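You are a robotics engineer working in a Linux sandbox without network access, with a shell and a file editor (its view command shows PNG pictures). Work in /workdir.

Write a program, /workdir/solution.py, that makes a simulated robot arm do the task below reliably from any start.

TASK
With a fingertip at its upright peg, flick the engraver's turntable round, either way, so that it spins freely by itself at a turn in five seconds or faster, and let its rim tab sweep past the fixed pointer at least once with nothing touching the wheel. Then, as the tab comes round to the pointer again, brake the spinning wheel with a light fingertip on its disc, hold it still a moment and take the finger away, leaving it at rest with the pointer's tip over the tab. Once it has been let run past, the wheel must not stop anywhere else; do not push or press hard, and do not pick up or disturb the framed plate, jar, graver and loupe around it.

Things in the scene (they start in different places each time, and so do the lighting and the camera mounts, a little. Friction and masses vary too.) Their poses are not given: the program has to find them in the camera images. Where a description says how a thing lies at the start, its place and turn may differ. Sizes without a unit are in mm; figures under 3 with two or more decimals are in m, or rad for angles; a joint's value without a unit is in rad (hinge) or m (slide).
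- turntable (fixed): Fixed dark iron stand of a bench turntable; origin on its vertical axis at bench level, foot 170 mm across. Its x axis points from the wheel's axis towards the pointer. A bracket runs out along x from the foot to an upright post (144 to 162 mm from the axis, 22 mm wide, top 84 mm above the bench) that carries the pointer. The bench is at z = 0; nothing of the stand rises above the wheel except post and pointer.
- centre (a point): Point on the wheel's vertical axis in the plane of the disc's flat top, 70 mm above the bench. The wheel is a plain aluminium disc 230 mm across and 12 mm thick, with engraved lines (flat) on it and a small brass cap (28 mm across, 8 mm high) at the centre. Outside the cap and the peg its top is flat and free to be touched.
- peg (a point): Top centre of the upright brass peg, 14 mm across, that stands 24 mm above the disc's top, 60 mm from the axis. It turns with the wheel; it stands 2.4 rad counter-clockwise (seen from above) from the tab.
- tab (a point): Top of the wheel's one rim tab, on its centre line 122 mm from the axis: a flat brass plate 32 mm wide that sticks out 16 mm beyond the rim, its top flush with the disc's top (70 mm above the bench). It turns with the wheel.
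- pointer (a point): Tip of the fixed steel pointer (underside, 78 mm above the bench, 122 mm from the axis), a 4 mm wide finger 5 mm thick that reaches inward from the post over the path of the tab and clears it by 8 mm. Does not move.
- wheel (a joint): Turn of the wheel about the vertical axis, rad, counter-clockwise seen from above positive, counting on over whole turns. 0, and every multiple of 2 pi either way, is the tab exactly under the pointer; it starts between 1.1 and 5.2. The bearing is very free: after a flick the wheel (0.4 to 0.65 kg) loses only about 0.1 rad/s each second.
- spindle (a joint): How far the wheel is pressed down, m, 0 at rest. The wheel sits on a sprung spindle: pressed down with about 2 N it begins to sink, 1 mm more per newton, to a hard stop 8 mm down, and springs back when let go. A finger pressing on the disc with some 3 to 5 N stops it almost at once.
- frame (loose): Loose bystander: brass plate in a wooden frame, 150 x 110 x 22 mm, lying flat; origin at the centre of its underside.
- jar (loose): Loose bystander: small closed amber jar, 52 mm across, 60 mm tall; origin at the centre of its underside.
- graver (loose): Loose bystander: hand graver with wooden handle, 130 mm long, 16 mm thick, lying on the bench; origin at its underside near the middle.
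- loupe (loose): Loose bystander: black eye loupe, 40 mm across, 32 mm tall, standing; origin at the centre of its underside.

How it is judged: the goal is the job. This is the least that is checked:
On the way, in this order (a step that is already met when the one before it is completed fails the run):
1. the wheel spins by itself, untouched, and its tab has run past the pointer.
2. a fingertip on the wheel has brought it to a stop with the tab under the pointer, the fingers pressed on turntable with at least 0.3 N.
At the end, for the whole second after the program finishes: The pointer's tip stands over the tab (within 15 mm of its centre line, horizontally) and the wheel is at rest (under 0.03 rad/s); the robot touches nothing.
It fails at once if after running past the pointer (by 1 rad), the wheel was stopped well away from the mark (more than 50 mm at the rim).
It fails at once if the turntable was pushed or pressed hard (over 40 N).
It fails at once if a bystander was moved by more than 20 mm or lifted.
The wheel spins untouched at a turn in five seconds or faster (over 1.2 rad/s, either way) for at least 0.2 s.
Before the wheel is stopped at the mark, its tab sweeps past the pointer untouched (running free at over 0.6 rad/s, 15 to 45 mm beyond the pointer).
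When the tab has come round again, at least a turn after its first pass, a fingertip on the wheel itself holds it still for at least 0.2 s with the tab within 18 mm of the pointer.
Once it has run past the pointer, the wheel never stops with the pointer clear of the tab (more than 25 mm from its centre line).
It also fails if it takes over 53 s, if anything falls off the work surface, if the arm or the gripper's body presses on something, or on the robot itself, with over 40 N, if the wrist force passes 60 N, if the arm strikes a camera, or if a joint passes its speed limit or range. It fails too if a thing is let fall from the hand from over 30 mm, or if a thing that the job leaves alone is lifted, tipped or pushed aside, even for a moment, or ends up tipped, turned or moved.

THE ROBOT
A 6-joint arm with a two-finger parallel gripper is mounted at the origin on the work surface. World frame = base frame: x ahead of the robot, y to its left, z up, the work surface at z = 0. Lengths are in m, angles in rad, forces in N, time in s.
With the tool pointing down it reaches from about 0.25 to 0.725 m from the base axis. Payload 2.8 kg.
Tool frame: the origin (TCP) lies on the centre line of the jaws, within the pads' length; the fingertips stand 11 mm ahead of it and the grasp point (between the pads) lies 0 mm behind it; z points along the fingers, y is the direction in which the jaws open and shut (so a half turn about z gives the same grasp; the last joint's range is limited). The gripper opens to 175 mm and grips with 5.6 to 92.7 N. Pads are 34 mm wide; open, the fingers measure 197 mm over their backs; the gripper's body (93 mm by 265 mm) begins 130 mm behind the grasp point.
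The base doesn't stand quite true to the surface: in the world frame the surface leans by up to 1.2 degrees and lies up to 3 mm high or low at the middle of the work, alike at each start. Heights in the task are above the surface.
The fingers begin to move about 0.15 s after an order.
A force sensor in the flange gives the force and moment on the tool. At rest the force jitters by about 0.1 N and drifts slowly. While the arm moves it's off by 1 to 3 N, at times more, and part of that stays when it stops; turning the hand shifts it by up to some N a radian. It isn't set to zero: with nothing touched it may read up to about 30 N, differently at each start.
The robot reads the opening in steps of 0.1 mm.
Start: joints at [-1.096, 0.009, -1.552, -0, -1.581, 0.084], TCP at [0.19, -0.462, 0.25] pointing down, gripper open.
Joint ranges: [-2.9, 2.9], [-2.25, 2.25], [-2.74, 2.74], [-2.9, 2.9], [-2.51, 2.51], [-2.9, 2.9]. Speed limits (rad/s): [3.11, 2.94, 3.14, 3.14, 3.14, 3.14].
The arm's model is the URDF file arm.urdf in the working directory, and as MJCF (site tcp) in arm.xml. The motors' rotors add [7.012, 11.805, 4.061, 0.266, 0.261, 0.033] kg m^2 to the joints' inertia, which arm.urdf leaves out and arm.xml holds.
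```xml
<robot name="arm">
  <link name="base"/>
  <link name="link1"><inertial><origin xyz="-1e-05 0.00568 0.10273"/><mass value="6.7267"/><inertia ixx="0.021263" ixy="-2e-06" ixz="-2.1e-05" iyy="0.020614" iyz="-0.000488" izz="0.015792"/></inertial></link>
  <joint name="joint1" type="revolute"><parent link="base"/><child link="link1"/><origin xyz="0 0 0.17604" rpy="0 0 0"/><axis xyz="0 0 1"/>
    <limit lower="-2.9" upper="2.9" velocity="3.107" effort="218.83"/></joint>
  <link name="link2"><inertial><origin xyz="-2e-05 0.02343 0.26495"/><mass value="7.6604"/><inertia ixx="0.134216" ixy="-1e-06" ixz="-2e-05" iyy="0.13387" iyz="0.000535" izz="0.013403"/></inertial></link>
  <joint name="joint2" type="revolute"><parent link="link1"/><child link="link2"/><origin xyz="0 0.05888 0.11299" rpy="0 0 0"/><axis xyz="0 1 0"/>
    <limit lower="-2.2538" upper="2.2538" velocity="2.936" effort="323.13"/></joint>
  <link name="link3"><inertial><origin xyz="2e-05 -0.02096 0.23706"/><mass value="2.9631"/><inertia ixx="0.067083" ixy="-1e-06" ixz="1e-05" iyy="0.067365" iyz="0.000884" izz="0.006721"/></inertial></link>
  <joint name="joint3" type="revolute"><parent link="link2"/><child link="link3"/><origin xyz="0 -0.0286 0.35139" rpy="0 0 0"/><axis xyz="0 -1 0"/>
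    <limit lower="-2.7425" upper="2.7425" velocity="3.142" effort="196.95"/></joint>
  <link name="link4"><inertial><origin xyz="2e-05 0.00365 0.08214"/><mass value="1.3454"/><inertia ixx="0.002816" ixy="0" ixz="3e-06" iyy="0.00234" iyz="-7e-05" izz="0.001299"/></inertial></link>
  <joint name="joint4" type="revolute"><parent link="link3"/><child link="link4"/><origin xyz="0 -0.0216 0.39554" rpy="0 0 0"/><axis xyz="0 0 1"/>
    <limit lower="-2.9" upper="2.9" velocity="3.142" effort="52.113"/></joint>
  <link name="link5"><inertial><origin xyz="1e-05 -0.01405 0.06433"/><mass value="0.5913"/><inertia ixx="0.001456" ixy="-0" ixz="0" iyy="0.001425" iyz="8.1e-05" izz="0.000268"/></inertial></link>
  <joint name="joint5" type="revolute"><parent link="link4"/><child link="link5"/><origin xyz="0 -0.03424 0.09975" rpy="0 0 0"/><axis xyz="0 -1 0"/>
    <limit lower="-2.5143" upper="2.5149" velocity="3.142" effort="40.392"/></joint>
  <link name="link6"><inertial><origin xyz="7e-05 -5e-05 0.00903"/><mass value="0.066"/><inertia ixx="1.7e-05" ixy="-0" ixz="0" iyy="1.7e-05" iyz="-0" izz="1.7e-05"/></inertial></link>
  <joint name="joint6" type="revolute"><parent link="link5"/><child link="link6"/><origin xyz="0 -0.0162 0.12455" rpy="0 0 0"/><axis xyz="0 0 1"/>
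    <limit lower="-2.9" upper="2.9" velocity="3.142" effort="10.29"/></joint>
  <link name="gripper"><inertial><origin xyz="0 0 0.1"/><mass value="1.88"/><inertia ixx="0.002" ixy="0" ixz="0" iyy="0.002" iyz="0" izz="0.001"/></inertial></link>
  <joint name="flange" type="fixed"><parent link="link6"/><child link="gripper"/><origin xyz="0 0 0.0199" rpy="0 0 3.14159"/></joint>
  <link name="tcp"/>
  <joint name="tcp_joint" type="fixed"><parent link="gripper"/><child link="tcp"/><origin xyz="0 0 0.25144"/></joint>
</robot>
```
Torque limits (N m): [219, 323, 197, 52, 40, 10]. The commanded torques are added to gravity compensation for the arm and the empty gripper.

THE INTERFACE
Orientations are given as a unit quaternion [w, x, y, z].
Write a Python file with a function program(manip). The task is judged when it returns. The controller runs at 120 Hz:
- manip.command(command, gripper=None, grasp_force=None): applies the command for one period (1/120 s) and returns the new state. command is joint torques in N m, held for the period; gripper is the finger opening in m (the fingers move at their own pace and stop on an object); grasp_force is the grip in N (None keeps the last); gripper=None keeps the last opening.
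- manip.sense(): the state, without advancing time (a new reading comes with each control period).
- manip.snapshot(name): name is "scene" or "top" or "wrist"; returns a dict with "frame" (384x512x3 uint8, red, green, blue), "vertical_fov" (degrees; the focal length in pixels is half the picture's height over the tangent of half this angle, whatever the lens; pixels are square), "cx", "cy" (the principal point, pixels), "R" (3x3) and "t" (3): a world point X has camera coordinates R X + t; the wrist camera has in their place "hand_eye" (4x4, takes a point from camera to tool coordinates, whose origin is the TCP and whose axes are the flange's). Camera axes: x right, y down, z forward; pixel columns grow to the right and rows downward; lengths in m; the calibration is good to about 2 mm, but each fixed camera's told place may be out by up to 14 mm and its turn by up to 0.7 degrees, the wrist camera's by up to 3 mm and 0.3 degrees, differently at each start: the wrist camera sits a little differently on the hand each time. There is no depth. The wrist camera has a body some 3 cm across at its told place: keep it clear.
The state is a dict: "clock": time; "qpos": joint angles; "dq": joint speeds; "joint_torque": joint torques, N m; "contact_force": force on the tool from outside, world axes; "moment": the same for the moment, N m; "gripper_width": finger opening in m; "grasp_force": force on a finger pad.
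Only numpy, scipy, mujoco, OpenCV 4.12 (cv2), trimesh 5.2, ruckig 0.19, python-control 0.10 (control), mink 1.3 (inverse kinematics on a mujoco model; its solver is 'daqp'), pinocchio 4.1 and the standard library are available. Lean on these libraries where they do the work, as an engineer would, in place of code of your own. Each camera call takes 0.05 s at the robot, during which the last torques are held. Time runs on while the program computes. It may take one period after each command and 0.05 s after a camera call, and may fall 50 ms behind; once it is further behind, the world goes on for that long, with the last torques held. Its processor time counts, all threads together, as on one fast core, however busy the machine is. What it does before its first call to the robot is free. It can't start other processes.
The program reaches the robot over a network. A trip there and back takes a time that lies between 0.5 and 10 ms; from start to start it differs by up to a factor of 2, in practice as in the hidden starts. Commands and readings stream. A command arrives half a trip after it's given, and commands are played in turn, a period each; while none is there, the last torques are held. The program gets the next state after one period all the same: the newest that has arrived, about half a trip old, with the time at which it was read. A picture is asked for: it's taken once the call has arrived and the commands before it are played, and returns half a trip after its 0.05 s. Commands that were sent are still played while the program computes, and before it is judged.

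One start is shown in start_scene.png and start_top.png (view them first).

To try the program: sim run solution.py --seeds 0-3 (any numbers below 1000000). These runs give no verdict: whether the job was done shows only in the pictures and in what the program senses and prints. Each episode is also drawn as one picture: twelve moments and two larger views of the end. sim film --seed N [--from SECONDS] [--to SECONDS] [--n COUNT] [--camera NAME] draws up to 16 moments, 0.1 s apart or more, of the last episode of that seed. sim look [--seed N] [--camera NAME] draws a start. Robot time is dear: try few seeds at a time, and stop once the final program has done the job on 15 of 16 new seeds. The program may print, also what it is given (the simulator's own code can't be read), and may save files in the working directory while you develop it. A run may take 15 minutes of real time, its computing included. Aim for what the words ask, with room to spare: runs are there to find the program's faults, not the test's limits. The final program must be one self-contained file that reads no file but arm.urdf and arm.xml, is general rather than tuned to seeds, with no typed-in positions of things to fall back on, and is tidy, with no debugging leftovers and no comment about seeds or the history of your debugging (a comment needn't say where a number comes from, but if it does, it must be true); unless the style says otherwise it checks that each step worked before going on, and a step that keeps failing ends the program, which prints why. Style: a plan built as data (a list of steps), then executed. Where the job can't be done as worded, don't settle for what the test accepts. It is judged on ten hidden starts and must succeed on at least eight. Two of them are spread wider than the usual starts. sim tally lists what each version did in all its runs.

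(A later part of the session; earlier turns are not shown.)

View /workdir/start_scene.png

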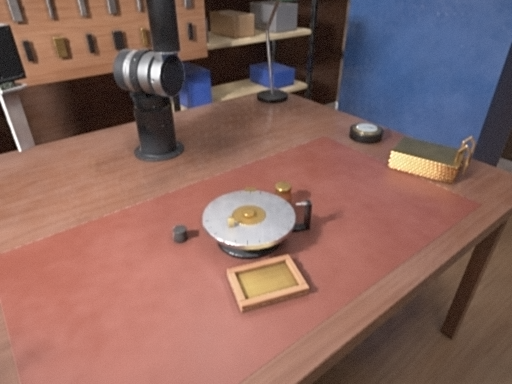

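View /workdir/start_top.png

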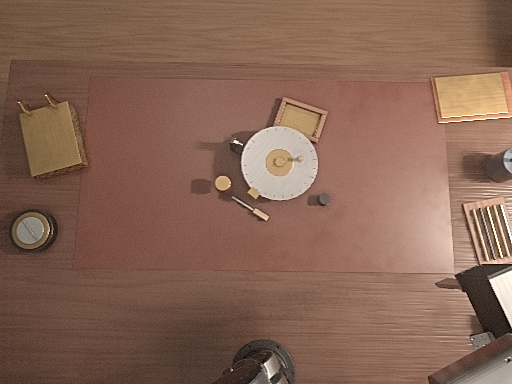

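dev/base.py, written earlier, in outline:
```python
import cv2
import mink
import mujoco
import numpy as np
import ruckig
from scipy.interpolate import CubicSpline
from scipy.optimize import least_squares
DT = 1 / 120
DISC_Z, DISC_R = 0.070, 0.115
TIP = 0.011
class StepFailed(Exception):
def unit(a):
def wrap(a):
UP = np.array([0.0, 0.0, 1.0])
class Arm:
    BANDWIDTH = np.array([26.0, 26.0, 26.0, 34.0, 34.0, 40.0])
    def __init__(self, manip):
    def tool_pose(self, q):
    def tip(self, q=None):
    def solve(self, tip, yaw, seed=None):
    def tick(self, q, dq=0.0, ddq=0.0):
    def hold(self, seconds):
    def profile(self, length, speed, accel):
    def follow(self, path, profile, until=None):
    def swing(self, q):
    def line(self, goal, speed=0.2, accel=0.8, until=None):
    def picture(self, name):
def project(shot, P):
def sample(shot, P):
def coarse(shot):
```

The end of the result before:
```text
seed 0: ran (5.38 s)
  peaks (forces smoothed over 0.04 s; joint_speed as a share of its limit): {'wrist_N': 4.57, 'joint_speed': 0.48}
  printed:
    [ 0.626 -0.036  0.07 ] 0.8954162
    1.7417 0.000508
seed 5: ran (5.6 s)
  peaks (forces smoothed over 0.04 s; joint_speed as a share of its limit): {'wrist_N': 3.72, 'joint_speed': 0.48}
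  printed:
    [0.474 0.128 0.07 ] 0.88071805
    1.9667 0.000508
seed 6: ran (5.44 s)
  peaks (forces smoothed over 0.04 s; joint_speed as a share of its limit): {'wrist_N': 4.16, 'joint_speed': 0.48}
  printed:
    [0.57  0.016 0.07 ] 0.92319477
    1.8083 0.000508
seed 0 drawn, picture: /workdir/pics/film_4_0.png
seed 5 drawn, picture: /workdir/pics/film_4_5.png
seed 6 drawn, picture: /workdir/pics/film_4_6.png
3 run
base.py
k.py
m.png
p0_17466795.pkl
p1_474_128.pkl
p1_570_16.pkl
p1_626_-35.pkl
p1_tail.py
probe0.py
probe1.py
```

```bash
cd /workdir; cat > dev/v.py <<'E'
import pickle,glob,cv2,numpy as np
np.set_printoptions(precision=4,suppress=True,linewidth=200)
rows=[]
for f in sorted(glob.glob('dev/p1_*.pkl')):
    o=pickle.load(open(f,'rb'))
    rows.append(np.hstack([o[k]['frame'] for k in ('view','low','scene2')]))
    L=o['log']; e=L[:,1:7]-L[:,7:13]
    print(f,'maxerr',abs(e).max(0),'end',e[-1],'bias',L[-1,-6:]); print(o['low']['t0'],o['low']['t1'],o['low']['q1']-o['low']['q0'], o['low']['vertical_fov'],o['low']['hand_eye'][:3,3])
cv2.imwrite('dev/m.png',np.vstack(rows)[...,::-1])
try:
    import matplotlib; matplotlib.use('Agg'); import matplotlib.pyplot as p
    fig,a=p.subplots(4,figsize=(14,12)); a[0].plot(L[:,0],e); a[1].plot(L[:,0],L[:,-6:]); a[2].plot(L[:,0],L[:,25:28]-L[0,25:28]);a[3].plot(L[:,0],L[:,13:19]); a[0].legend(range(1,7)); p.savefig('dev/g.png')
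except Exception as x: print(x)
E
python dev/v.py
```

View /workdir/dev/m.png

```text
dev/p1_474_128.pkl maxerr [0.0013 0.0007 0.003  0.0002 0.0059 0.0071] end [ 0.      0.0001  0.0002 -0.0001 -0.0002 -0.0001] bias [ 7.5247 -8.2602 -4.1091 -0.8023  1.1582  0.281 ]
3.8833 3.9417 [ 0. -0. -0. -0.  0.  0.] 50.96658873646093 [ 0.081  -0.0227 -0.233 ]
dev/p1_570_16.pkl maxerr [0.0013 0.0021 0.0034 0.0002 0.006  0.0068] end [ 0.      0.0001  0.0002 -0.0001 -0.0003 -0.0001] bias [ 7.2378 -8.6409 -4.1519 -0.7547  1.1428  0.285 ]
3.7333 3.7833 [-0. -0.  0.  0. -0.  0.] 50.96658873646093 [ 0.081  -0.0227 -0.233 ]
dev/p1_626_-35.pkl maxerr [0.0013 0.0021 0.0033 0.0002 0.006  0.0067] end [-0.      0.0001  0.0002 -0.0001 -0.0003 -0.0001] bias [ 7.1027 -8.9198 -4.4307 -0.7175  1.1393  0.2967]
3.6583 3.7083 [ 0. -0. -0.  0.  0.  0.] 50.96658873646093 [ 0.081  -0.0227 -0.233 ]
```

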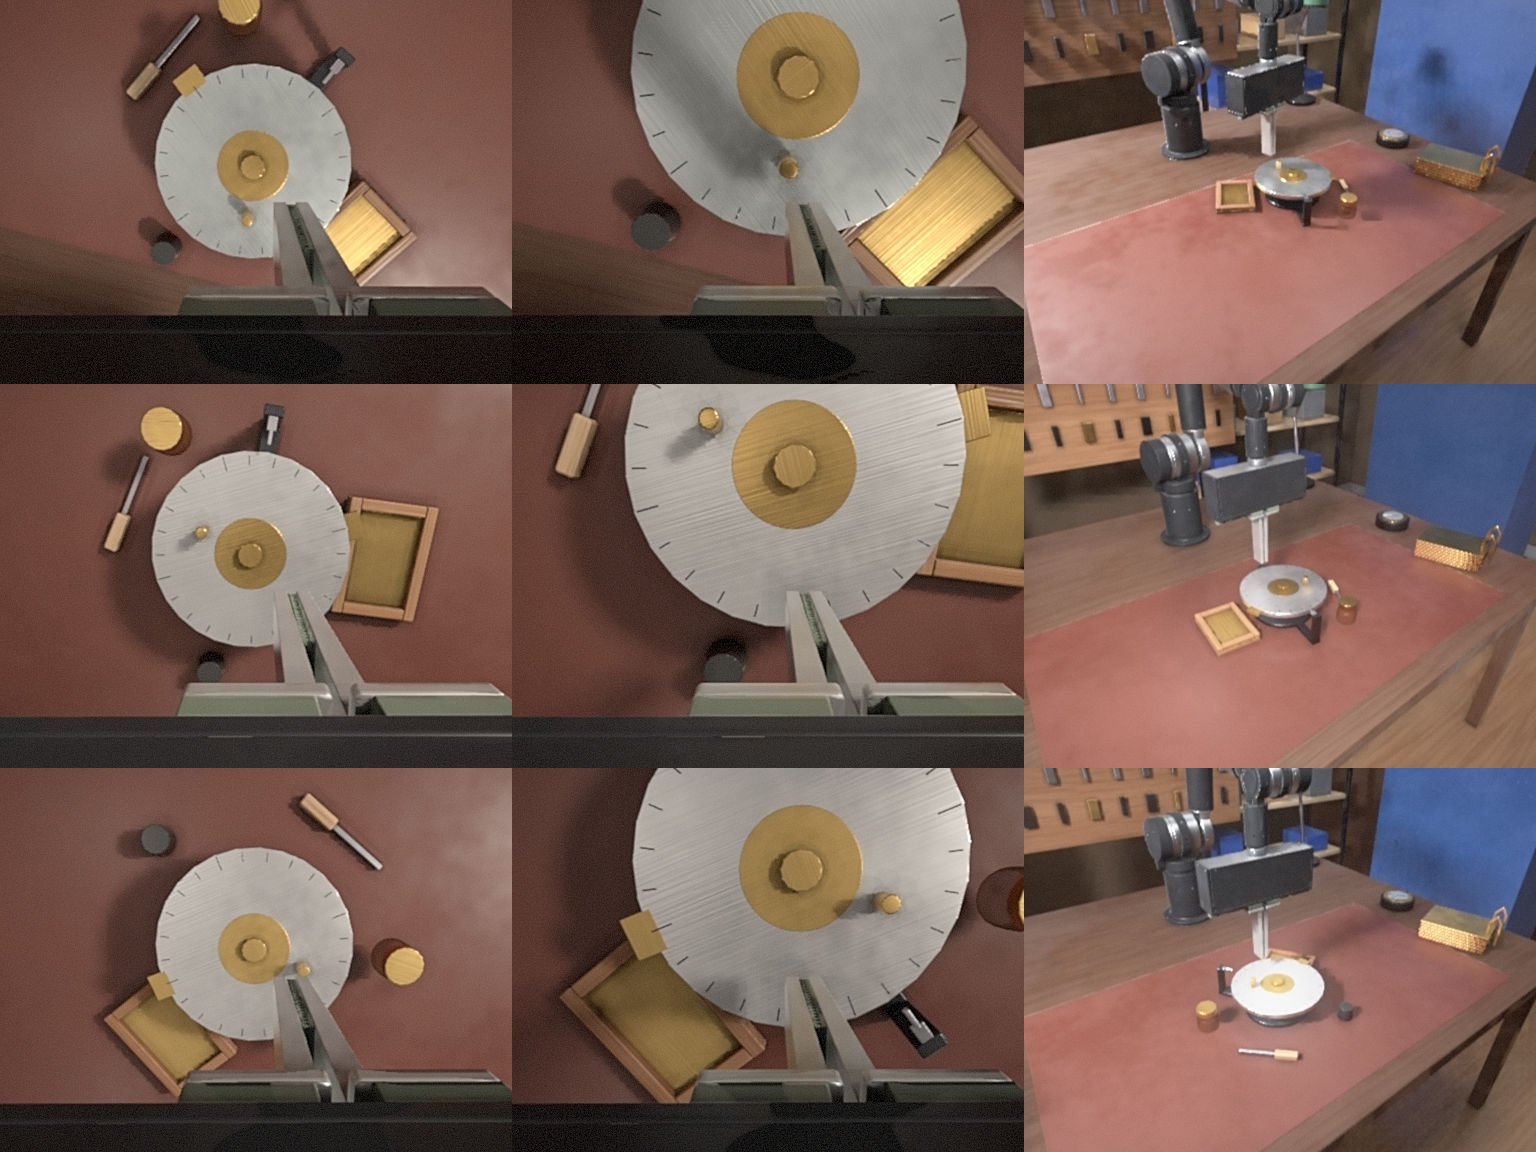

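View /workdir/dev/g.png

```bash
cd /workdir; cat > dev/v2.py <<'E'
import sys; sys.path.insert(0,'dev')
from base import *
import pickle,glob
rows=[]
for f in sorted(glob.glob('dev/p1_*.pkl')):
    o=pickle.load(open(f,'rb')); c=o['c']
    g=np.arange(-0.18,0.18,0.0006); X,Y=np.meshgrid(g,g,indexing='ij')
    P=c+np.dstack([-X,-Y,0*X])
    r=[sample(o[k],P) for k in('view','low')]
    rows.append(np.vstack(r))
cv2.imwrite('dev/m.png',np.hstack(rows)[...,::-1])
E
python dev/v2.py
```

View /workdir/dev/m.png

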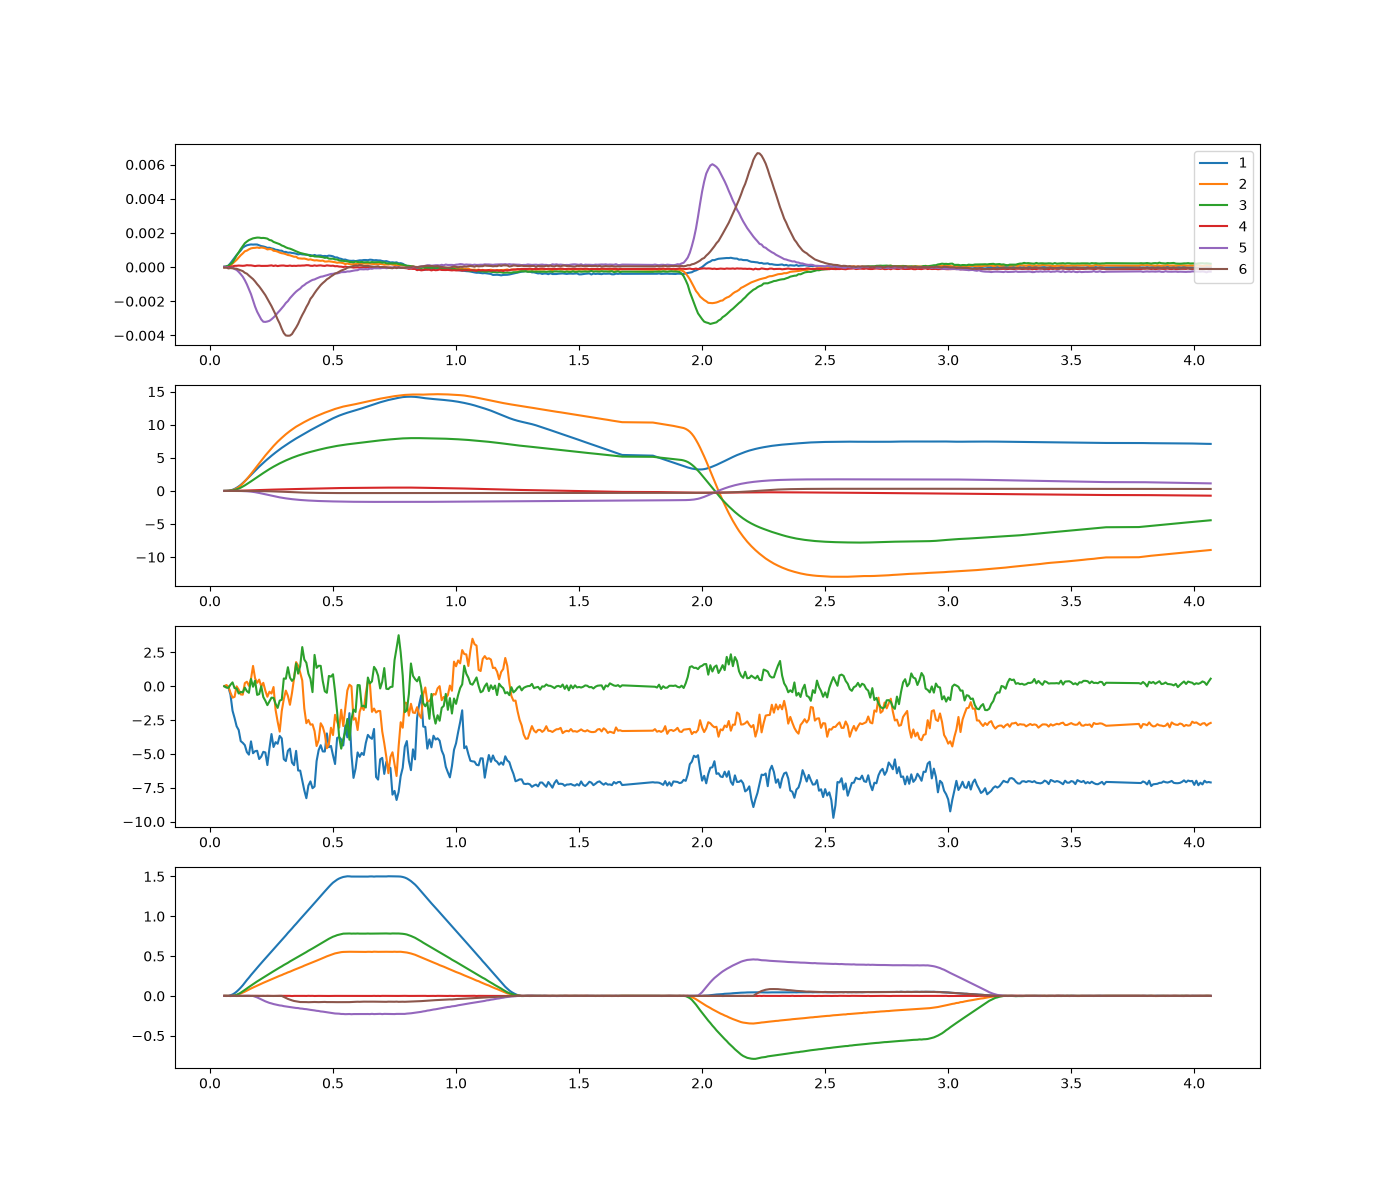

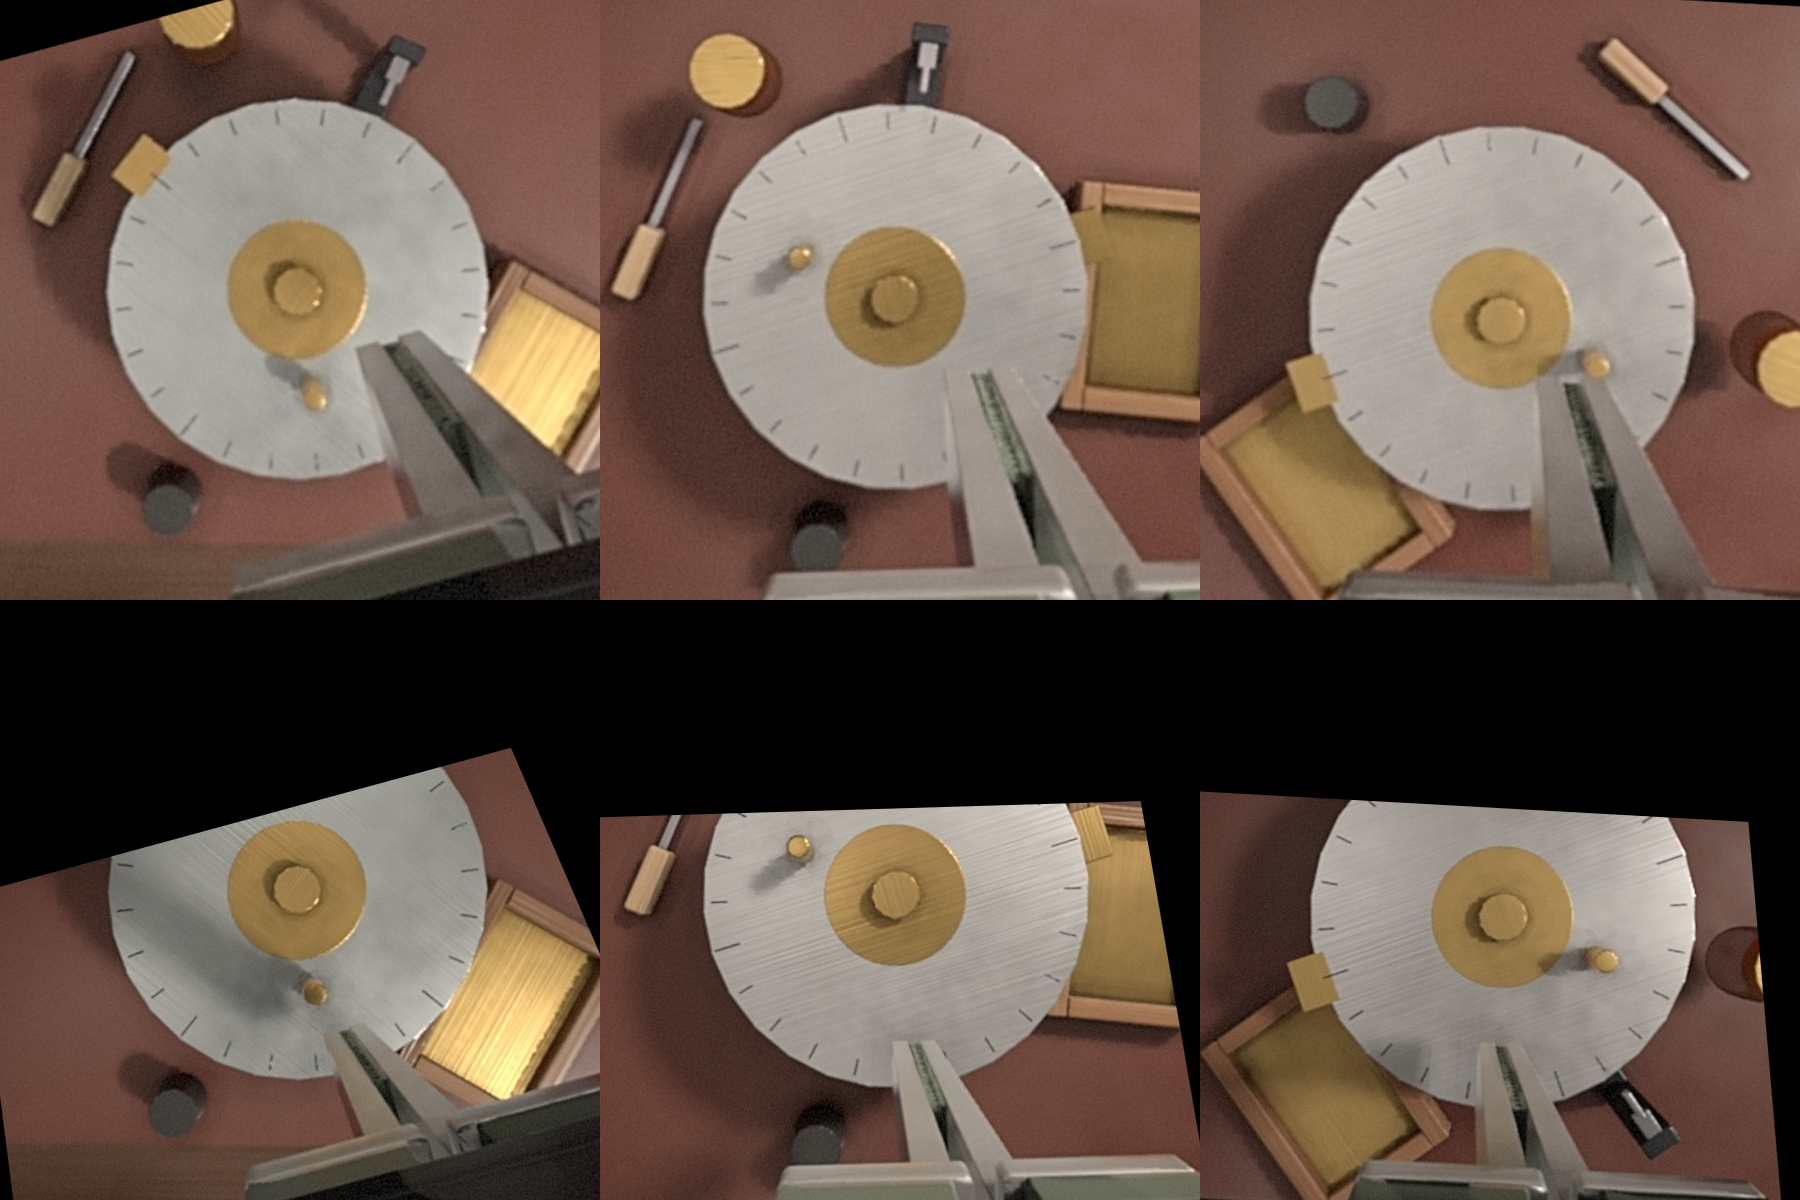

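```bash
cd /workdir; cat > solution.py <<'E'
"""Flick the engraver's turntable, let it run, and brake it with the tab under the pointer.

The shut fingers are the fingertip. The wrist camera follows the peg while the
wheel coasts; a fit of its angle against time tells when to touch the disc.
The steps are listed in PLAN at the end of the file.
"""
from dataclasses import dataclass
from typing import Callable

import cv2
import mink
import mujoco
import numpy as np
import ruckig
from numpy.polynomial import Polynomial
from scipy.interpolate import CubicSpline
from scipy.optimize import brentq, least_squares

cv2.setNumThreads(1)

DT = 1 / 120
TURN = 2 * np.pi
UP = np.array([0.0, 0.0, 1.0])

# The robot (m, s).
TIP_AHEAD = 0.011           # fingertips ahead of the TCP
TIP_HALF_THICKNESS = 0.012  # of the shut fingers, across the jaws
OPEN, SHUT = 0.175, 0.0
CAMERA_TIME = 0.05

# The turntable (m, rad, N); heights other than DISC_Z are above the disc's top.
DISC_Z, DISC_RADIUS = 0.070, 0.115
INLAY_RADIUS = 0.042        # flat brass circle round the cap, as seen in the pictures
PEG_ORBIT, PEG_RADIUS, PEG_HEIGHT, PEG_FROM_TAB = 0.060, 0.007, 0.024, 2.4
MARK_RADIUS, POINTER_HEIGHT = 0.122, 0.013
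SPINDLE_PRELOAD, SPINDLE_STIFFNESS = 2.0, 1000.0

# How the job is done (m, s, rad); heights are the fingertip's above the disc's top.
SURVEY_HEIGHT, WATCH_HEIGHT, CLEAR_HEIGHT = 0.22, 0.10, 0.055
FLICK_HEIGHT, HOVER_HEIGHT = 0.011, 0.007
FLICK_SPIN = 2.2
MIN_SPIN = TURN / 5
MIN_ARRIVAL_SPIN = 0.6
BRAKE_RADIUS = 0.098
BRAKE_DEPTH = 0.0018
BRAKE_NOTICE = 1.5          # time from leaving the watching pose to touching the disc
MARK_TOLERANCE = 0.015
REST_SPIN = 0.03


class StepFailed(Exception):
    """A step did not have the effect it should have."""


def require(condition, reason):
    if not condition:
        raise StepFailed(reason)


def wrap(angle):
    return (angle + np.pi) % TURN - np.pi


def unit(angle):
    """Horizontal unit vector(s) at the given angle(s)."""
    return np.stack([np.cos(angle), np.sin(angle), np.zeros_like(angle)], axis=-1)


def bearing(vector):
    return np.arctan2(vector[1], vector[0])


# ------------------------------------------------------------------ motion

class Arm:
    """Computed-torque control of the fingertip, with the tool pointing down."""

    BANDWIDTH = np.array([26.0, 26.0, 26.0, 34.0, 34.0, 40.0])
    DRY_FRICTION = np.array([7.0, 10.5, 6.2, 1.2, 1.4, 0.26])
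    VISCOUS_FRICTION = np.array([4.5, 5.0, 2.0, 0.5, 0.5, 0.1])
    RANGE_MARGIN = 0.1

    def __init__(self, manip):
        self.model = mujoco.MjModel.from_xml_path("arm.xml")
        self.model.opt.gravity[:] = 0   # the robot compensates gravity itself
        self.data = mujoco.MjData(self.model)
        self.inertia = np.zeros((6, 6))
        self.ik = mink.Configuration(self.model)
        self.ik_task = mink.FrameTask("tcp", "site", position_cost=1.0, orientation_cost=0.3, lm_damping=0.1)
        self.manip = manip
        self.state = manip.sense()
        self.target = np.array(self.state["qpos"])
        self.integral = np.zeros(6)
        self.opening = OPEN

    @property
    def clock(self):
        return self.state["clock"]

    def tool_pose(self, q):
        self.data.qpos[:] = q
        mujoco.mj_kinematics(self.model, self.data)
        pose = np.eye(4)
        pose[:3, :3] = self.data.site_xmat[0].reshape(3, 3)
        pose[:3, 3] = self.data.site_xpos[0]
        return pose

    def tip(self, q):
        return (self.tool_pose(q) @ [0, 0, TIP_AHEAD, 1])[:3]

    def solve(self, tip, yaw, near=None):
        """Joint angles that put the fingertip at `tip` with the tool's x axis along `yaw`."""
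        if near is None:
            near = np.array([bearing(tip), -0.2, -1.7, 0.0, -1.6, wrap(bearing(tip) - yaw)])
        rotation = mink.SO3.from_matrix(np.column_stack([unit(yaw), unit(yaw - np.pi / 2), -UP]))
        self.ik_task.set_target(mink.SE3.from_rotation_and_translation(rotation, tip + TIP_AHEAD * UP))
        self.ik.update(near)
        for _ in range(40):
            if np.linalg.norm(self.ik_task.compute_error(self.ik)) < 2e-6:
                q = self.ik.q.copy()
                require(np.all(np.abs(q) < self.model.jnt_range[:, 1] - self.RANGE_MARGIN),
                        f"{tip.round(3)} is too near a joint's limit")
                return q
            self.ik.integrate_inplace(mink.solve_ik(self.ik, [self.ik_task], 1.0, "daqp", limits=[]), 1.0)
        raise StepFailed(f"{tip.round(3)} is out of reach")

    def tick(self, q, dq, ddq):
        """Track the given joint motion for one period."""
        self.data.qpos[:], self.data.qvel[:] = self.state["qpos"], dq
        mujoco.mj_forward(self.model, self.data)
        mujoco.mj_fullM(self.model, self.data, self.inertia)
        w, error = self.BANDWIDTH, q - self.state["qpos"]
        sliding = np.tanh(dq / 0.002)
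        # A joint at rest is held by its friction; integrating there would only make it hunt.
        self.integral += np.abs(sliding) * (self.inertia @ (0.2 * w**3 * error)) * DT
        torque = (self.inertia @ (ddq + w**2 * error + 1.6 * w * (dq - self.state["dq"]))
                  + self.data.qfrc_bias + self.integral
                  + self.DRY_FRICTION * sliding + self.VISCOUS_FRICTION * dq)
        self.target = q
        self.state = self.manip.command(torque, gripper=self.opening, grasp_force=20.0)

    def hold(self, seconds):
        """Stand still; returns the mean upward force on the tool meanwhile."""
        forces = []
        for _ in range(max(1, round(seconds / DT))):
            self.tick(self.target, np.zeros(6), np.zeros(6))
            forces.append(self.state["contact_force"][2])
        return np.mean(forces)

    @staticmethod
    def timed(knots, length, speed, accel):
        """(q, dq, ddq) for each period of a rest-to-rest move through evenly spaced knots."""
        limits = ruckig.InputParameter(1)
        limits.current_position, limits.target_position = [0.0], [length]
        limits.max_velocity, limits.max_acceleration, limits.max_jerk = [speed], [accel], [15 * accel]
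        profile = ruckig.Trajectory(1)
        ruckig.Ruckig(1).calculate(limits, profile)
        times = np.arange(DT, profile.duration + DT, DT)
        s, v, a = np.array([profile.at_time(t) for t in times])[:, :, 0].T
        path = CubicSpline(np.linspace(0, length, len(knots)), knots)
        slope = path(s, 1)
        return list(zip(path(s), slope * v[:, None], slope * a[:, None] + path(s, 2) * v[:, None]**2))

    def straight(self, goal, speed, accel):
        """The motion that takes the fingertip straight to `goal` without turning the hand."""
        start, yaw = self.tip(self.target), bearing(self.tool_pose(self.target)[:, 0])
        knots = [self.target]
        for point in np.linspace(start, goal, 4)[1:]:
            knots.append(self.solve(point, yaw, near=knots[-1]))
        return self.timed(knots, max(np.linalg.norm(goal - start), 1e-4), speed, accel)

    def play(self, motion):
        for sample in motion:
            self.tick(*sample)

    def slide(self, goal, speed=0.2, accel=1.0):
        self.play(self.straight(goal, speed, accel))

    def swing(self, q):
        """Move in joint space; for use well above the wheel."""
        length = max(np.abs(q - self.target).max(), 1e-4)
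        self.play(self.timed([self.target, q], length, speed=1.6, accel=4.0))

    def picture(self, camera):
        """Take a picture at rest; joint friction holds the arm while the camera works."""
        self.state = self.manip.command(np.zeros(6))
        shot = self.manip.snapshot(camera)
        self.state = self.manip.sense()
        if camera == "wrist":
            to_camera = np.linalg.inv(self.tool_pose(self.state["qpos"]) @ shot["hand_eye"])
            shot = dict(shot, R=to_camera[:3, :3], t=to_camera[:3, 3])
        return Picture(shot, self.clock - CAMERA_TIME)


# ------------------------------------------------------------------ vision

class Picture:
    """A calibrated picture that can be read at world points."""

    def __init__(self, shot, time):
        self.time = time
        self.frame = shot["frame"].astype(np.float32)
        self.rotation, self.shift = shot["R"], shot["t"]
        self.focal = len(self.frame) / 2 / np.tan(np.radians(shot["vertical_fov"]) / 2)
        self.principal = np.array([shot["cx"], shot["cy"]])

    def colours(self, points):
        """Red, green and blue at a 2-D array of world points; black outside the picture."""
        local = points @ self.rotation.T + self.shift
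        pixels = (self.focal * local[..., :2] / local[..., 2:] + self.principal).astype(np.float32)
        return np.moveaxis(cv2.remap(self.frame, pixels, None, cv2.INTER_LINEAR), -1, 0)

    def brassiness(self, points):
        """About 0.3 on brass; near 0 on aluminium, in light or shade."""
        _, green, blue = self.colours(points)
        return (green - blue) / (green + blue + 20)


def around(centre, angles, radial, lateral):
    """World points [angle, i] of a flat pattern (radial[i], lateral[i]) turned about `centre`."""
    return (centre + unit(angles)[:, None] * np.ravel(radial)[:, None]
            + unit(angles + np.pi / 2)[:, None] * np.ravel(lateral)[:, None])


def peak_angle(angles, scores, level):
    """Centroid of the part of the highest peak that stands above `level`."""
    offsets = wrap(angles - angles[scores.argmax()])
    weights = np.clip(scores - level, 0, None) * (np.abs(offsets) < 0.2)
    return angles[scores.argmax()] + weights @ offsets / weights.sum()


def find_disc(picture, middle, reach):
    """Rough centre of the disc, within `reach` of `middle`: a pale ring round a brass inlay."""
    cell = 0.004
    margin = round(1.2 * DISC_RADIUS / cell)
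    radius = cell * np.hypot(*np.mgrid[-margin:margin + 1, -margin:margin + 1])
    ring = ((radius > INLAY_RADIUS) & (radius < DISC_RADIUS)).astype(np.float32)
    half = margin + round(reach / cell)
    x, y = cell * np.mgrid[-half:half + 1, -half:half + 1]
    grid = middle + np.dstack([x, y, np.zeros_like(x)])
    match = cv2.matchTemplate(picture.colours(grid).min(axis=0), ring, cv2.TM_CCOEFF_NORMED)
    require(match.max() > 0.5, "the disc is not in the picture")
    row, column = np.unravel_index(match.argmax(), match.shape)
    return grid[row + margin, column + margin]


def find_axis(picture, guess):
    """Centre of the disc's top, from a circle fitted to the edge of the brass inlay."""
    centre = find_disc(picture, guess, reach=0.04)
    angles = np.linspace(0, TURN, 90, endpoint=False)
    radii = INLAY_RADIUS + np.linspace(-0.010, 0.010, 61)
    brass = cv2.GaussianBlur(picture.brassiness(around(centre, angles, radii, 0 * radii)), (11, 1), 2.0)
    edge = centre + unit(angles) * radii[np.gradient(brass, axis=1).argmin(axis=1), None]
    fit = least_squares(lambda c: np.linalg.norm(edge[:, :2] - c[:2], axis=1) - c[2],
                        [*centre[:2], INLAY_RADIUS], loss="cauchy", f_scale=0.0007)
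    require(np.mean(np.abs(fit.fun) < 0.0015) > 0.6, "the wheel's centre is not clear in the picture")
    return np.array([*fit.x[:2], centre[2]])


def find_pointer(picture, centre):
    """Direction of the pointer from the axis: a pale strip with the dark, grey post about its root."""
    angles = np.linspace(0, TURN, 1440, endpoint=False)

    def patch(radial, lateral):
        points = around(centre + POINTER_HEIGHT * UP, angles, *np.meshgrid(radial, lateral))
        return picture.colours(points).mean(axis=2) + 10

    strip = patch(np.linspace(0.126, 0.150, 9), [-0.001, 0.001])
    flanks = [patch(np.linspace(0.144, 0.158, 5), [side * 0.0075, side * 0.009]) for side in (-1, 1)]
    back = patch([0.157, 0.160], np.linspace(-0.008, 0.008, 5))
    post = np.array([*flanks, back])
    contrast = np.log(strip[2]) - np.log(post[:, 0].max(axis=0))
    scores = np.where(post[:, 0].min(axis=0) > 12, contrast, -1)
    require(scores.max() > 0.15, "the pointer is not clear in the picture")
    return peak_angle(angles, scores, scores.max() / 2)


def find_peg(picture, centre):
    """Direction of the peg from the axis, or None if it cannot be made out."""
    angles = np.linspace(0, TURN, 360, endpoint=False)
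    radial, lateral = PEG_RADIUS * np.mgrid[-1:1:9j, -1:1:9j]
    top = np.hypot(radial, lateral) <= PEG_RADIUS
    points = around(centre + PEG_HEIGHT * UP, angles, PEG_ORBIT + radial[top], lateral[top])
    scores = picture.brassiness(points).mean(axis=1)
    scores -= np.median(scores)
    return peak_angle(angles, scores, scores.max() / 2) if scores.max() > 0.06 else None


# ------------------------------------------------------------------ the job

class Job:
    """The steps, and what they have learnt about the turntable so far."""

    def __init__(self, manip):
        self.arm = Arm(manip)
        self.centre = None      # of the disc's top
        self.pointer = None     # direction of the pointer from the axis
        self.peg = None         # direction of the peg, when last seen at rest
        self.spot = None        # where on the disc the finger brakes
        self.watch_pose = None  # joint angles above that spot, with the camera over the wheel
        self.survey_turn = 0.0  # of the hand, for the next survey
        self.sense = None       # of the spin: +1 counter-clockwise, -1 clockwise
        self.release = None     # (time, travel) as the peg left the finger
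        self.track = []         # (time, travel) of the coasting wheel
        self.arrival = None     # when the tab will be under the pointer

    def wheel_angle(self, peg):
        """Angle of the tab from the pointer, for the peg in the given direction."""
        return wrap(peg - PEG_FROM_TAB - self.pointer)

    def look(self):
        """Measure the axis, the pointer and the resting peg with the wrist camera."""
        self.arm.hold(0.2)
        picture = self.arm.picture("wrist")
        self.centre = find_axis(picture, self.centre)
        self.pointer = find_pointer(picture, self.centre)
        self.peg = find_peg(picture, self.centre)
        require(self.peg is not None, "the peg is not clear in the picture")

    def follow_peg(self, seconds):
        """Times and unwrapped directions of the peg over the next `seconds`."""
        end, seen = self.arm.clock + seconds, []
        while self.arm.clock < end:
            picture = self.arm.picture("wrist")
            peg = find_peg(picture, self.centre)
            if peg is not None:
                seen.append((picture.time, peg))
        times, pegs = np.reshape(seen, (-1, 2)).T
        return times, np.unwrap(pegs)

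    def measure_spin(self, seconds):
        """(time, peg direction, spin) half way through the next `seconds`."""
        times, pegs = self.follow_peg(seconds)
        require(len(times) >= 4, "lost sight of the peg")
        return times.mean(), pegs.mean(), np.polyfit(times, pegs, 1)[0]

    def find_wheel(self):
        self.centre = find_disc(self.arm.picture("top"), np.array([0.5, 0.0, DISC_Z]), reach=0.4)

    def survey(self):
        """See the whole turntable between the open fingers; each try turns the hand further."""
        yaw = bearing(self.centre) + self.survey_turn
        self.survey_turn += 0.8
        self.arm.swing(self.arm.solve(self.centre + SURVEY_HEIGHT * UP - 0.01 * unit(yaw), yaw))
        self.look()

    def take_station(self):
        """Go above a braking spot beside the pointer, on the robot's side, camera towards the axis."""
        sides = self.pointer + np.radians([-85, -70, -55, 55, 70, 85])
        side = min(sides, key=lambda angle: unit(angle) @ self.centre)
        self.spot = self.centre + BRAKE_RADIUS * unit(side)
        self.watch_pose = self.arm.solve(self.spot + WATCH_HEIGHT * UP, side + np.pi)
        self.arm.opening = SHUT
        self.arm.swing(self.watch_pose)
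        surveyed = self.pointer
        self.look()
        require(abs(wrap(self.pointer - surveyed)) < 0.1, "the pointer is not where the survey put it")
        self.spot = self.centre + BRAKE_RADIUS * unit(side)

    def feel_disc(self):
        """Touch the resting disc at the braking spot to learn its height."""
        arm = self.arm
        arm.slide(self.spot + 0.013 * UP)
        arm.hold(0.15)
        free = arm.hold(0.15)
        for sample in arm.straight(self.spot - 0.013 * UP, speed=0.008, accel=0.2):
            arm.tick(*sample)
            if arm.state["contact_force"][2] - free > 4.5:
                break
        arm.hold(0.15)
        pressed, low = arm.hold(0.15), arm.tip(arm.state["qpos"])
        arm.slide(low + 0.007 * UP, speed=0.01, accel=0.2)
        arm.hold(0.15)
        force = pressed - arm.hold(0.15)
        arm.swing(self.watch_pose)
        require(force > SPINDLE_PRELOAD, "the finger did not feel the disc")
        self.spot[2] = self.centre[2] = low[2] + (force - SPINDLE_PRELOAD) / SPINDLE_STIFFNESS

    def flick(self):
        """Push the peg along a tangent with the back of a finger, and check that the wheel runs on.

        From here on `travel` is the tab's angle in the sense of the spin, zero at its first pass.
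        """
        arm = self.arm
        self.look()
        angle = self.wheel_angle(self.peg)
        self.sense = np.sign(angle)     # the long way round, so the finger is gone by the first pass
        lead, gap, stroke, accel = 0.25, 0.010, 0.064, 0.45
        speed = FLICK_SPIN * PEG_ORBIT
        tangent = self.peg + self.sense * lead
        ahead = self.sense * unit(tangent + np.pi / 2)
        behind = PEG_ORBIT * np.sin(lead) + PEG_RADIUS + gap + TIP_HALF_THICKNESS
        start = self.centre + PEG_ORBIT * unit(tangent) - behind * ahead
        yaw = min((tangent, tangent + np.pi), key=lambda a: abs(wrap(bearing(start) - a)))

        arm.swing(arm.solve(start + CLEAR_HEIGHT * UP, yaw))
        arm.slide(start + FLICK_HEIGHT * UP, speed=0.1)
        arm.hold(0.1)
        arm.slide(start + stroke * ahead + FLICK_HEIGHT * UP, speed, accel)
        released, released_travel = arm.clock - speed / accel, abs(angle) + 2 * lead - TURN
        arm.slide(start + stroke * ahead + CLEAR_HEIGHT * UP)
        arm.swing(self.watch_pose)
        arm.hold(0.15)

        time, peg, spin = self.measure_spin(0.6)
        spin *= self.sense
        require(spin > MIN_SPIN, f"the wheel turns at only {spin:.2f} rad/s")
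        expected = released_travel + spin * (time - released)
        self.track = [(time, expected + wrap(self.sense * self.wheel_angle(peg) - expected))]
        self.coast = Polynomial([self.track[0][1] - spin * time, spin])
        print(f"flicked: {spin:.2f} rad/s, {time - released:.1f} s after the finger left the peg")

    def let_run(self):
        """Follow the coasting wheel until it is time to go down and brake it."""
        arm = self.arm
        while True:
            for time, peg in zip(*self.follow_peg(0.1)):
                surprise = wrap(self.sense * self.wheel_angle(peg) - self.coast(time))
                if abs(surprise) < 0.4:
                    self.track.append((time, self.coast(time) + surprise))
            times, travel = np.array(self.track).T
            require(arm.clock - times[-1] < 2.0, "lost sight of the peg")
            if times[-1] - times[0] < 1.5:
                continue
            recent = travel > travel[-1] - TURN
            self.coast = Polynomial.fit(times[recent], travel[recent], 2)
            self.arrival, sweeps = self.choose_arrival()
            if self.arrival - arm.clock < BRAKE_NOTICE + 0.2:
                print(f"braking after {sweeps} free sweeps, at {self.coast.deriv()(self.arrival):.2f} rad/s")
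                return

    def choose_arrival(self):
        """(time, free sweeps before it) of the arrival to brake: after two sweeps if the spin lasts."""
        times = self.arm.clock + np.arange(BRAKE_NOTICE - 0.3, 25, 0.01)
        times = times[self.coast.deriv()(times) > MIN_ARRIVAL_SPIN / 2]
        require(len(times) > 1, "the wheel is running down too soon")
        travel = self.coast(times)
        arrivals = [(np.interp(sweeps * TURN, travel, times), sweeps)
                    for sweeps in (2, 1, 3) if travel[0] < sweeps * TURN < travel[-1]]
        require(arrivals, "the wheel will not bring the tab round again")
        return next((a for a in arrivals if self.coast.deriv()(a[0]) > MIN_ARRIVAL_SPIN), min(arrivals))

    def brake(self):
        """Touch the disc as the tab arrives, hold it, and lift the finger gently."""
        arm = self.arm
        arm.slide(self.spot + HOVER_HEIGHT * UP, speed=0.25, accel=1.2)
        press = arm.straight(self.spot - BRAKE_DEPTH * UP, speed=0.05, accel=0.8)
        to_touch = DT * sum(arm.tip(q)[2] > self.spot[2] for q, _, _ in press)
        require(arm.clock + to_touch < self.arrival, "too late to brake")
        while arm.clock + to_touch < self.arrival:
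            arm.hold(DT)
        arm.play(press)
        arm.hold(0.3)
        pressed = arm.hold(0.5)
        arm.slide(self.spot + 0.004 * UP, speed=0.008, accel=0.1)
        force = pressed - arm.hold(0.2)
        arm.swing(self.watch_pose)
        require(force > 1.0, "the finger did not press on the disc")
        print(f"held the disc with {force:.1f} N")

    def check_rest(self):
        self.arm.hold(0.2)
        _, peg, spin = self.measure_spin(0.8)
        miss = MARK_RADIUS * self.sense * self.wheel_angle(peg)
        require(abs(spin) < REST_SPIN, f"the wheel still turns at {spin:.2f} rad/s")
        require(abs(miss) < MARK_TOLERANCE, f"the tab stopped {1000 * miss:+.0f} mm from the pointer")
        print(f"at rest, the tab {1000 * miss:+.1f} mm past the pointer")


@dataclass(frozen=True)
class Step:
    name: str
    action: Callable[[Job], None]   # raises StepFailed unless it has worked
    tries: int = 1


PLAN = [
    Step("find the wheel", Job.find_wheel, tries=3),
    Step("survey the turntable", Job.survey, tries=3),
    Step("go above the braking spot", Job.take_station, tries=2),
    Step("feel the disc's height", Job.feel_disc, tries=2),
    Step("flick the peg", Job.flick, tries=2),
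    Step("let the tab sweep past", Job.let_run),
    Step("brake at the pointer", Job.brake),
    Step("check the wheel is at rest on the mark", Job.check_rest, tries=2),
]


def program(manip):
    job = Job(manip)
    for step in PLAN:
        for attempt in range(1, step.tries + 1):
            try:
                step.action(job)
                break
            except StepFailed as failure:
                print(f"{step.name}, try {attempt} of {step.tries}: {failure}")
        else:
            print(f"gave up: could not {step.name}")
            return
    print("done")
E
cat > dev/tail.py <<'E'

import pickle, time as _time
_program = program
_pics=[]; _log=[]; _marks=[]
_oldpic=Arm.picture; _oldtick=Arm.tick; _oldinit=Job.__init__; _J=[]
def _pic(self,c):
    t0=self.clock; p=_oldpic(self,c); _pics.append((c,t0,p)); return p
def _tick(self,q,dq,ddq):
    s=self.state; _log.append(np.r_[s['clock'],q,s['qpos'],s['dq'],s['contact_force'],self.integral]); _oldtick(self,q,dq,ddq)
def _init(self,m): _oldinit(self,m); _J.append(self)
Arm.picture=_pic; Arm.tick=_tick; Job.__init__=_init
def _w(s):
    def f(j):
        _marks.append((s.name,j.arm.clock)); s.action(j)
    return Step(s.name,f,s.tries)
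PLAN=[_w(s) for s in PLAN]
def program(manip):
    try: _program(manip)
    finally:
        j=_J[0]
        o={k:v for k,v in j.__dict__.items() if k!='arm'}
        o['pics']=[dict(p.__dict__,frame=p.frame.astype(np.uint8),cam=c,t0=t0) for c,t0,p in _pics]
        o['log']=np.array(_log); o['marks']=_marks
        n='dev/run/%s_%d_%d.pkl'%(TAG,j.centre[0]*1000,j.centre[1]*1000); print(n)
        pickle.dump(o,open(n,'wb'))
E
cat > dev/go.sh <<'E'
#!/bin/bash
cd /workdir; mkdir -p dev/run; (cat solution.py; echo "TAG='$1'"; cat dev/tail.py) > dev/logged.py; sim run dev/logged.py --seeds $2
E
chmod +x dev/go.sh
cat > dev/t0.py <<'E'
import sys; sys.path.insert(0,'.')
from solution import *
import pickle,glob,time
for f in sorted(glob.glob('dev/p1_*.pkl')):
    o=pickle.load(open(f,'rb'))
    t=time.time(); c=find_disc(Picture(o['top'],0),np.array([.5,0,.07]),0.4); print(c,time.time()-t)
    for k in('view','low'):
        p=Picture(o[k],0); t=time.time(); c=find_axis(p,c); t1=time.time()
        try: a=find_pointer(p,c)
        except StepFailed as e: a=e
        t2=time.time()
        print(k,c,a,find_peg(p,c),t1-t,t2-t1,time.time()-t2)
class M:
    def sense(s): return dict(qpos=np.array([-1.096, 0.009, -1.552, -0, -1.581, 0.084]),dq=np.zeros(6),clock=0)
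a=Arm(M())
for p in ([.3,0,.1],[.35,.3,.3],[.7,0.1,.29],[.75,-.2,.08],[.4,-.3,.17]):
    for y in (0,1.5,-2):
        t=time.time()
        try: q=a.solve(np.array(p),y); print(q.round(2),round(time.time()-t,4))
        except StepFailed as e: print(e)
t=time.time(); a.straight(np.array([.2,-.45,.15]),.2,1); print(time.time()-t)
E
python dev/t0.py
```

```text
[0.476 0.128 0.07 ] 0.04369378089904785
view [0.48048148 0.13045815 0.07      ] 5.865689777929568 3.3003584027122645 0.026587247848510742 0.019938230514526367 0.004545688629150391
Traceback (most recent call last):
  File "/workdir/dev/t0.py", line 8, in <module>
    p=Picture(o[k],0); t=time.time(); c=find_axis(p,c); t1=time.time()
                                        ~~~~~~~~~^^^^^
  File "/workdir/solution.py", line 249, in find_axis
    centre = find_disc(picture, guess, reach=0.04)
  File "/workdir/solution.py", line 242, in find_disc
    require(match.max() > 0.5, "the disc is not in the picture")
    ~~~~~~~^^^^^^^^^^^^^^^^^^^^^^^^^^^^^^^^^^^^^^^^^^^^^^^^^^^^^
  File "/workdir/solution.py", line 57, in require
    raise StepFailed(reason)
solution.StepFailed: the disc is not in the picture
```

```bash
cd /workdir; python - <<'E'
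s=open('solution.py').read()
a=s.index('def find_disc'); b=s.index('    angles = np.linspace(0, TURN, 90')
s=s[:a]+'''def find_ring(read, middle, reach, inner, outer):
    """Rough centre, within `reach` of `middle`, of a flat ring on which `read(points)` is high."""
    cell = outer / 25
    margin = round(1.25 * outer / cell)
    radius = cell * np.hypot(*np.mgrid[-margin:margin + 1, -margin:margin + 1])
    ring = ((radius >= inner) & (radius < outer)).astype(np.float32)
    half = margin + round(reach / cell)
    x, y = cell * np.mgrid[-half:half + 1, -half:half + 1]
    grid = middle + np.dstack([x, y, np.zeros_like(x)])
    match = cv2.matchTemplate(read(grid), ring, cv2.TM_CCOEFF_NORMED)
    require(match.max() > 0.5, "the wheel is not in the picture")
    row, column = np.unravel_index(match.argmax(), match.shape)
    return grid[row + margin, column + margin]


def find_axis(picture, guess):
    """Centre of the disc's top, from a circle fitted to the edge of the brass inlay."""
    centre = find_ring(picture.brassiness, guess, 0.05, 0.0, INLAY_RADIUS)
'''+s[b:]
s=s.replace('''    def brassiness(self''','''    def paleness(self, points):
        return self.colours(points).min(axis=0)

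    def brassiness(self''')
s=s.replace('''        self.centre = find_disc(self.arm.picture("top"), np.array([0.5, 0.0, DISC_Z]), reach=0.4)''','''        """Search the arm's whole reach in the top camera's picture for the aluminium disc."""
        picture = self.arm.picture("top")
        self.centre = find_ring(picture.paleness, np.array([0.5, 0.0, DISC_Z]), 0.4, INLAY_RADIUS, DISC_RADIUS)''')
open('solution.py','w').write(s)
E
sed -i "s/find_disc(Picture(o\['top'\],0),np.array(\[.5,0,.07\]),0.4)/find_ring(Picture(o['top'],0).paleness,np.array([.5,0,.07]),0.4,.042,.115)/" dev/t0.py; python dev/t0.py
```

```text
[0.477  0.1288 0.07  ] 0.023261308670043945
view [0.48051297 0.1304586  0.07      ] 5.86559213896737 3.300210231515158 0.01581859588623047 0.01884913444519043 0.004606723785400391
low [0.48011884 0.13039282 0.07      ] the pointer is not clear in the picture 3.288957229916892 0.017511844635009766 0.01888871192932129 0.0040471553802490234
[0.569  0.0184 0.07  ] 0.016738176345825195
view [0.5719248  0.01941123 0.07      ] 6.150639513126139 1.1147785630964684 0.015447616577148438 0.014624834060668945 0.0023043155670166016
low [0.57318993 0.0193328  0.07      ] the pointer is not clear in the picture 1.1398460433223292 0.01333165168762207 0.012600183486938477 0.0033931732177734375
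[ 0.6242 -0.0368  0.07  ] 0.01798081398010254
view [ 0.61511009 -0.03623802  0.07      ] the pointer is not clear in the picture 4.322137220232163 0.02106952667236328 0.021724462509155273 0.00411224365234375
low [ 0.61605379 -0.03695873  0.07      ] 3.745772568524695 4.295255796184053 0.019574880599975586 0.02572345733642578 0.004703998565673828
[ 0.14 -0.58 -2.3   0.   -1.42  0.14] 0.0027
[ 0.14 -0.58 -2.3   0.   -1.42 -1.36] 0.0022
[ 0.14 -0.58 -2.3   0.   -1.42  2.14] 0.0017
[ 0.8  -0.09 -1.52 -0.   -1.71  0.8 ] 0.0013
[ 0.8  -0.09 -1.52 -0.   -1.71 -0.7 ] 0.0013
[ 0.8  -0.09 -1.52 -0.   -1.71  2.8 ] 0.0011
[ 0.2   0.72 -0.56 -0.   -1.87  0.2 ] 0.0018
[ 0.2   0.72 -0.56 -0.   -1.87 -1.3 ] 0.001
[ 0.2   0.72 -0.56 -0.   -1.87  2.2 ] 0.0008
[-0.21  0.92 -0.68 -0.   -1.54 -0.21] 0.001
[-0.21  0.92 -0.68 -0.   -1.54 -1.71] 0.0009
[-0.21  0.92 -0.68 -0.   -1.54  1.79] 0.0008
[-0.56  0.02 -1.68 -0.   -1.44 -0.56] 0.0006
[-0.56  0.02 -1.68 -0.   -1.44 -2.06] 0.0006
[-0.56  0.02 -1.68 -0.   -1.44  1.44] 0.0008
0.002571582794189453
```

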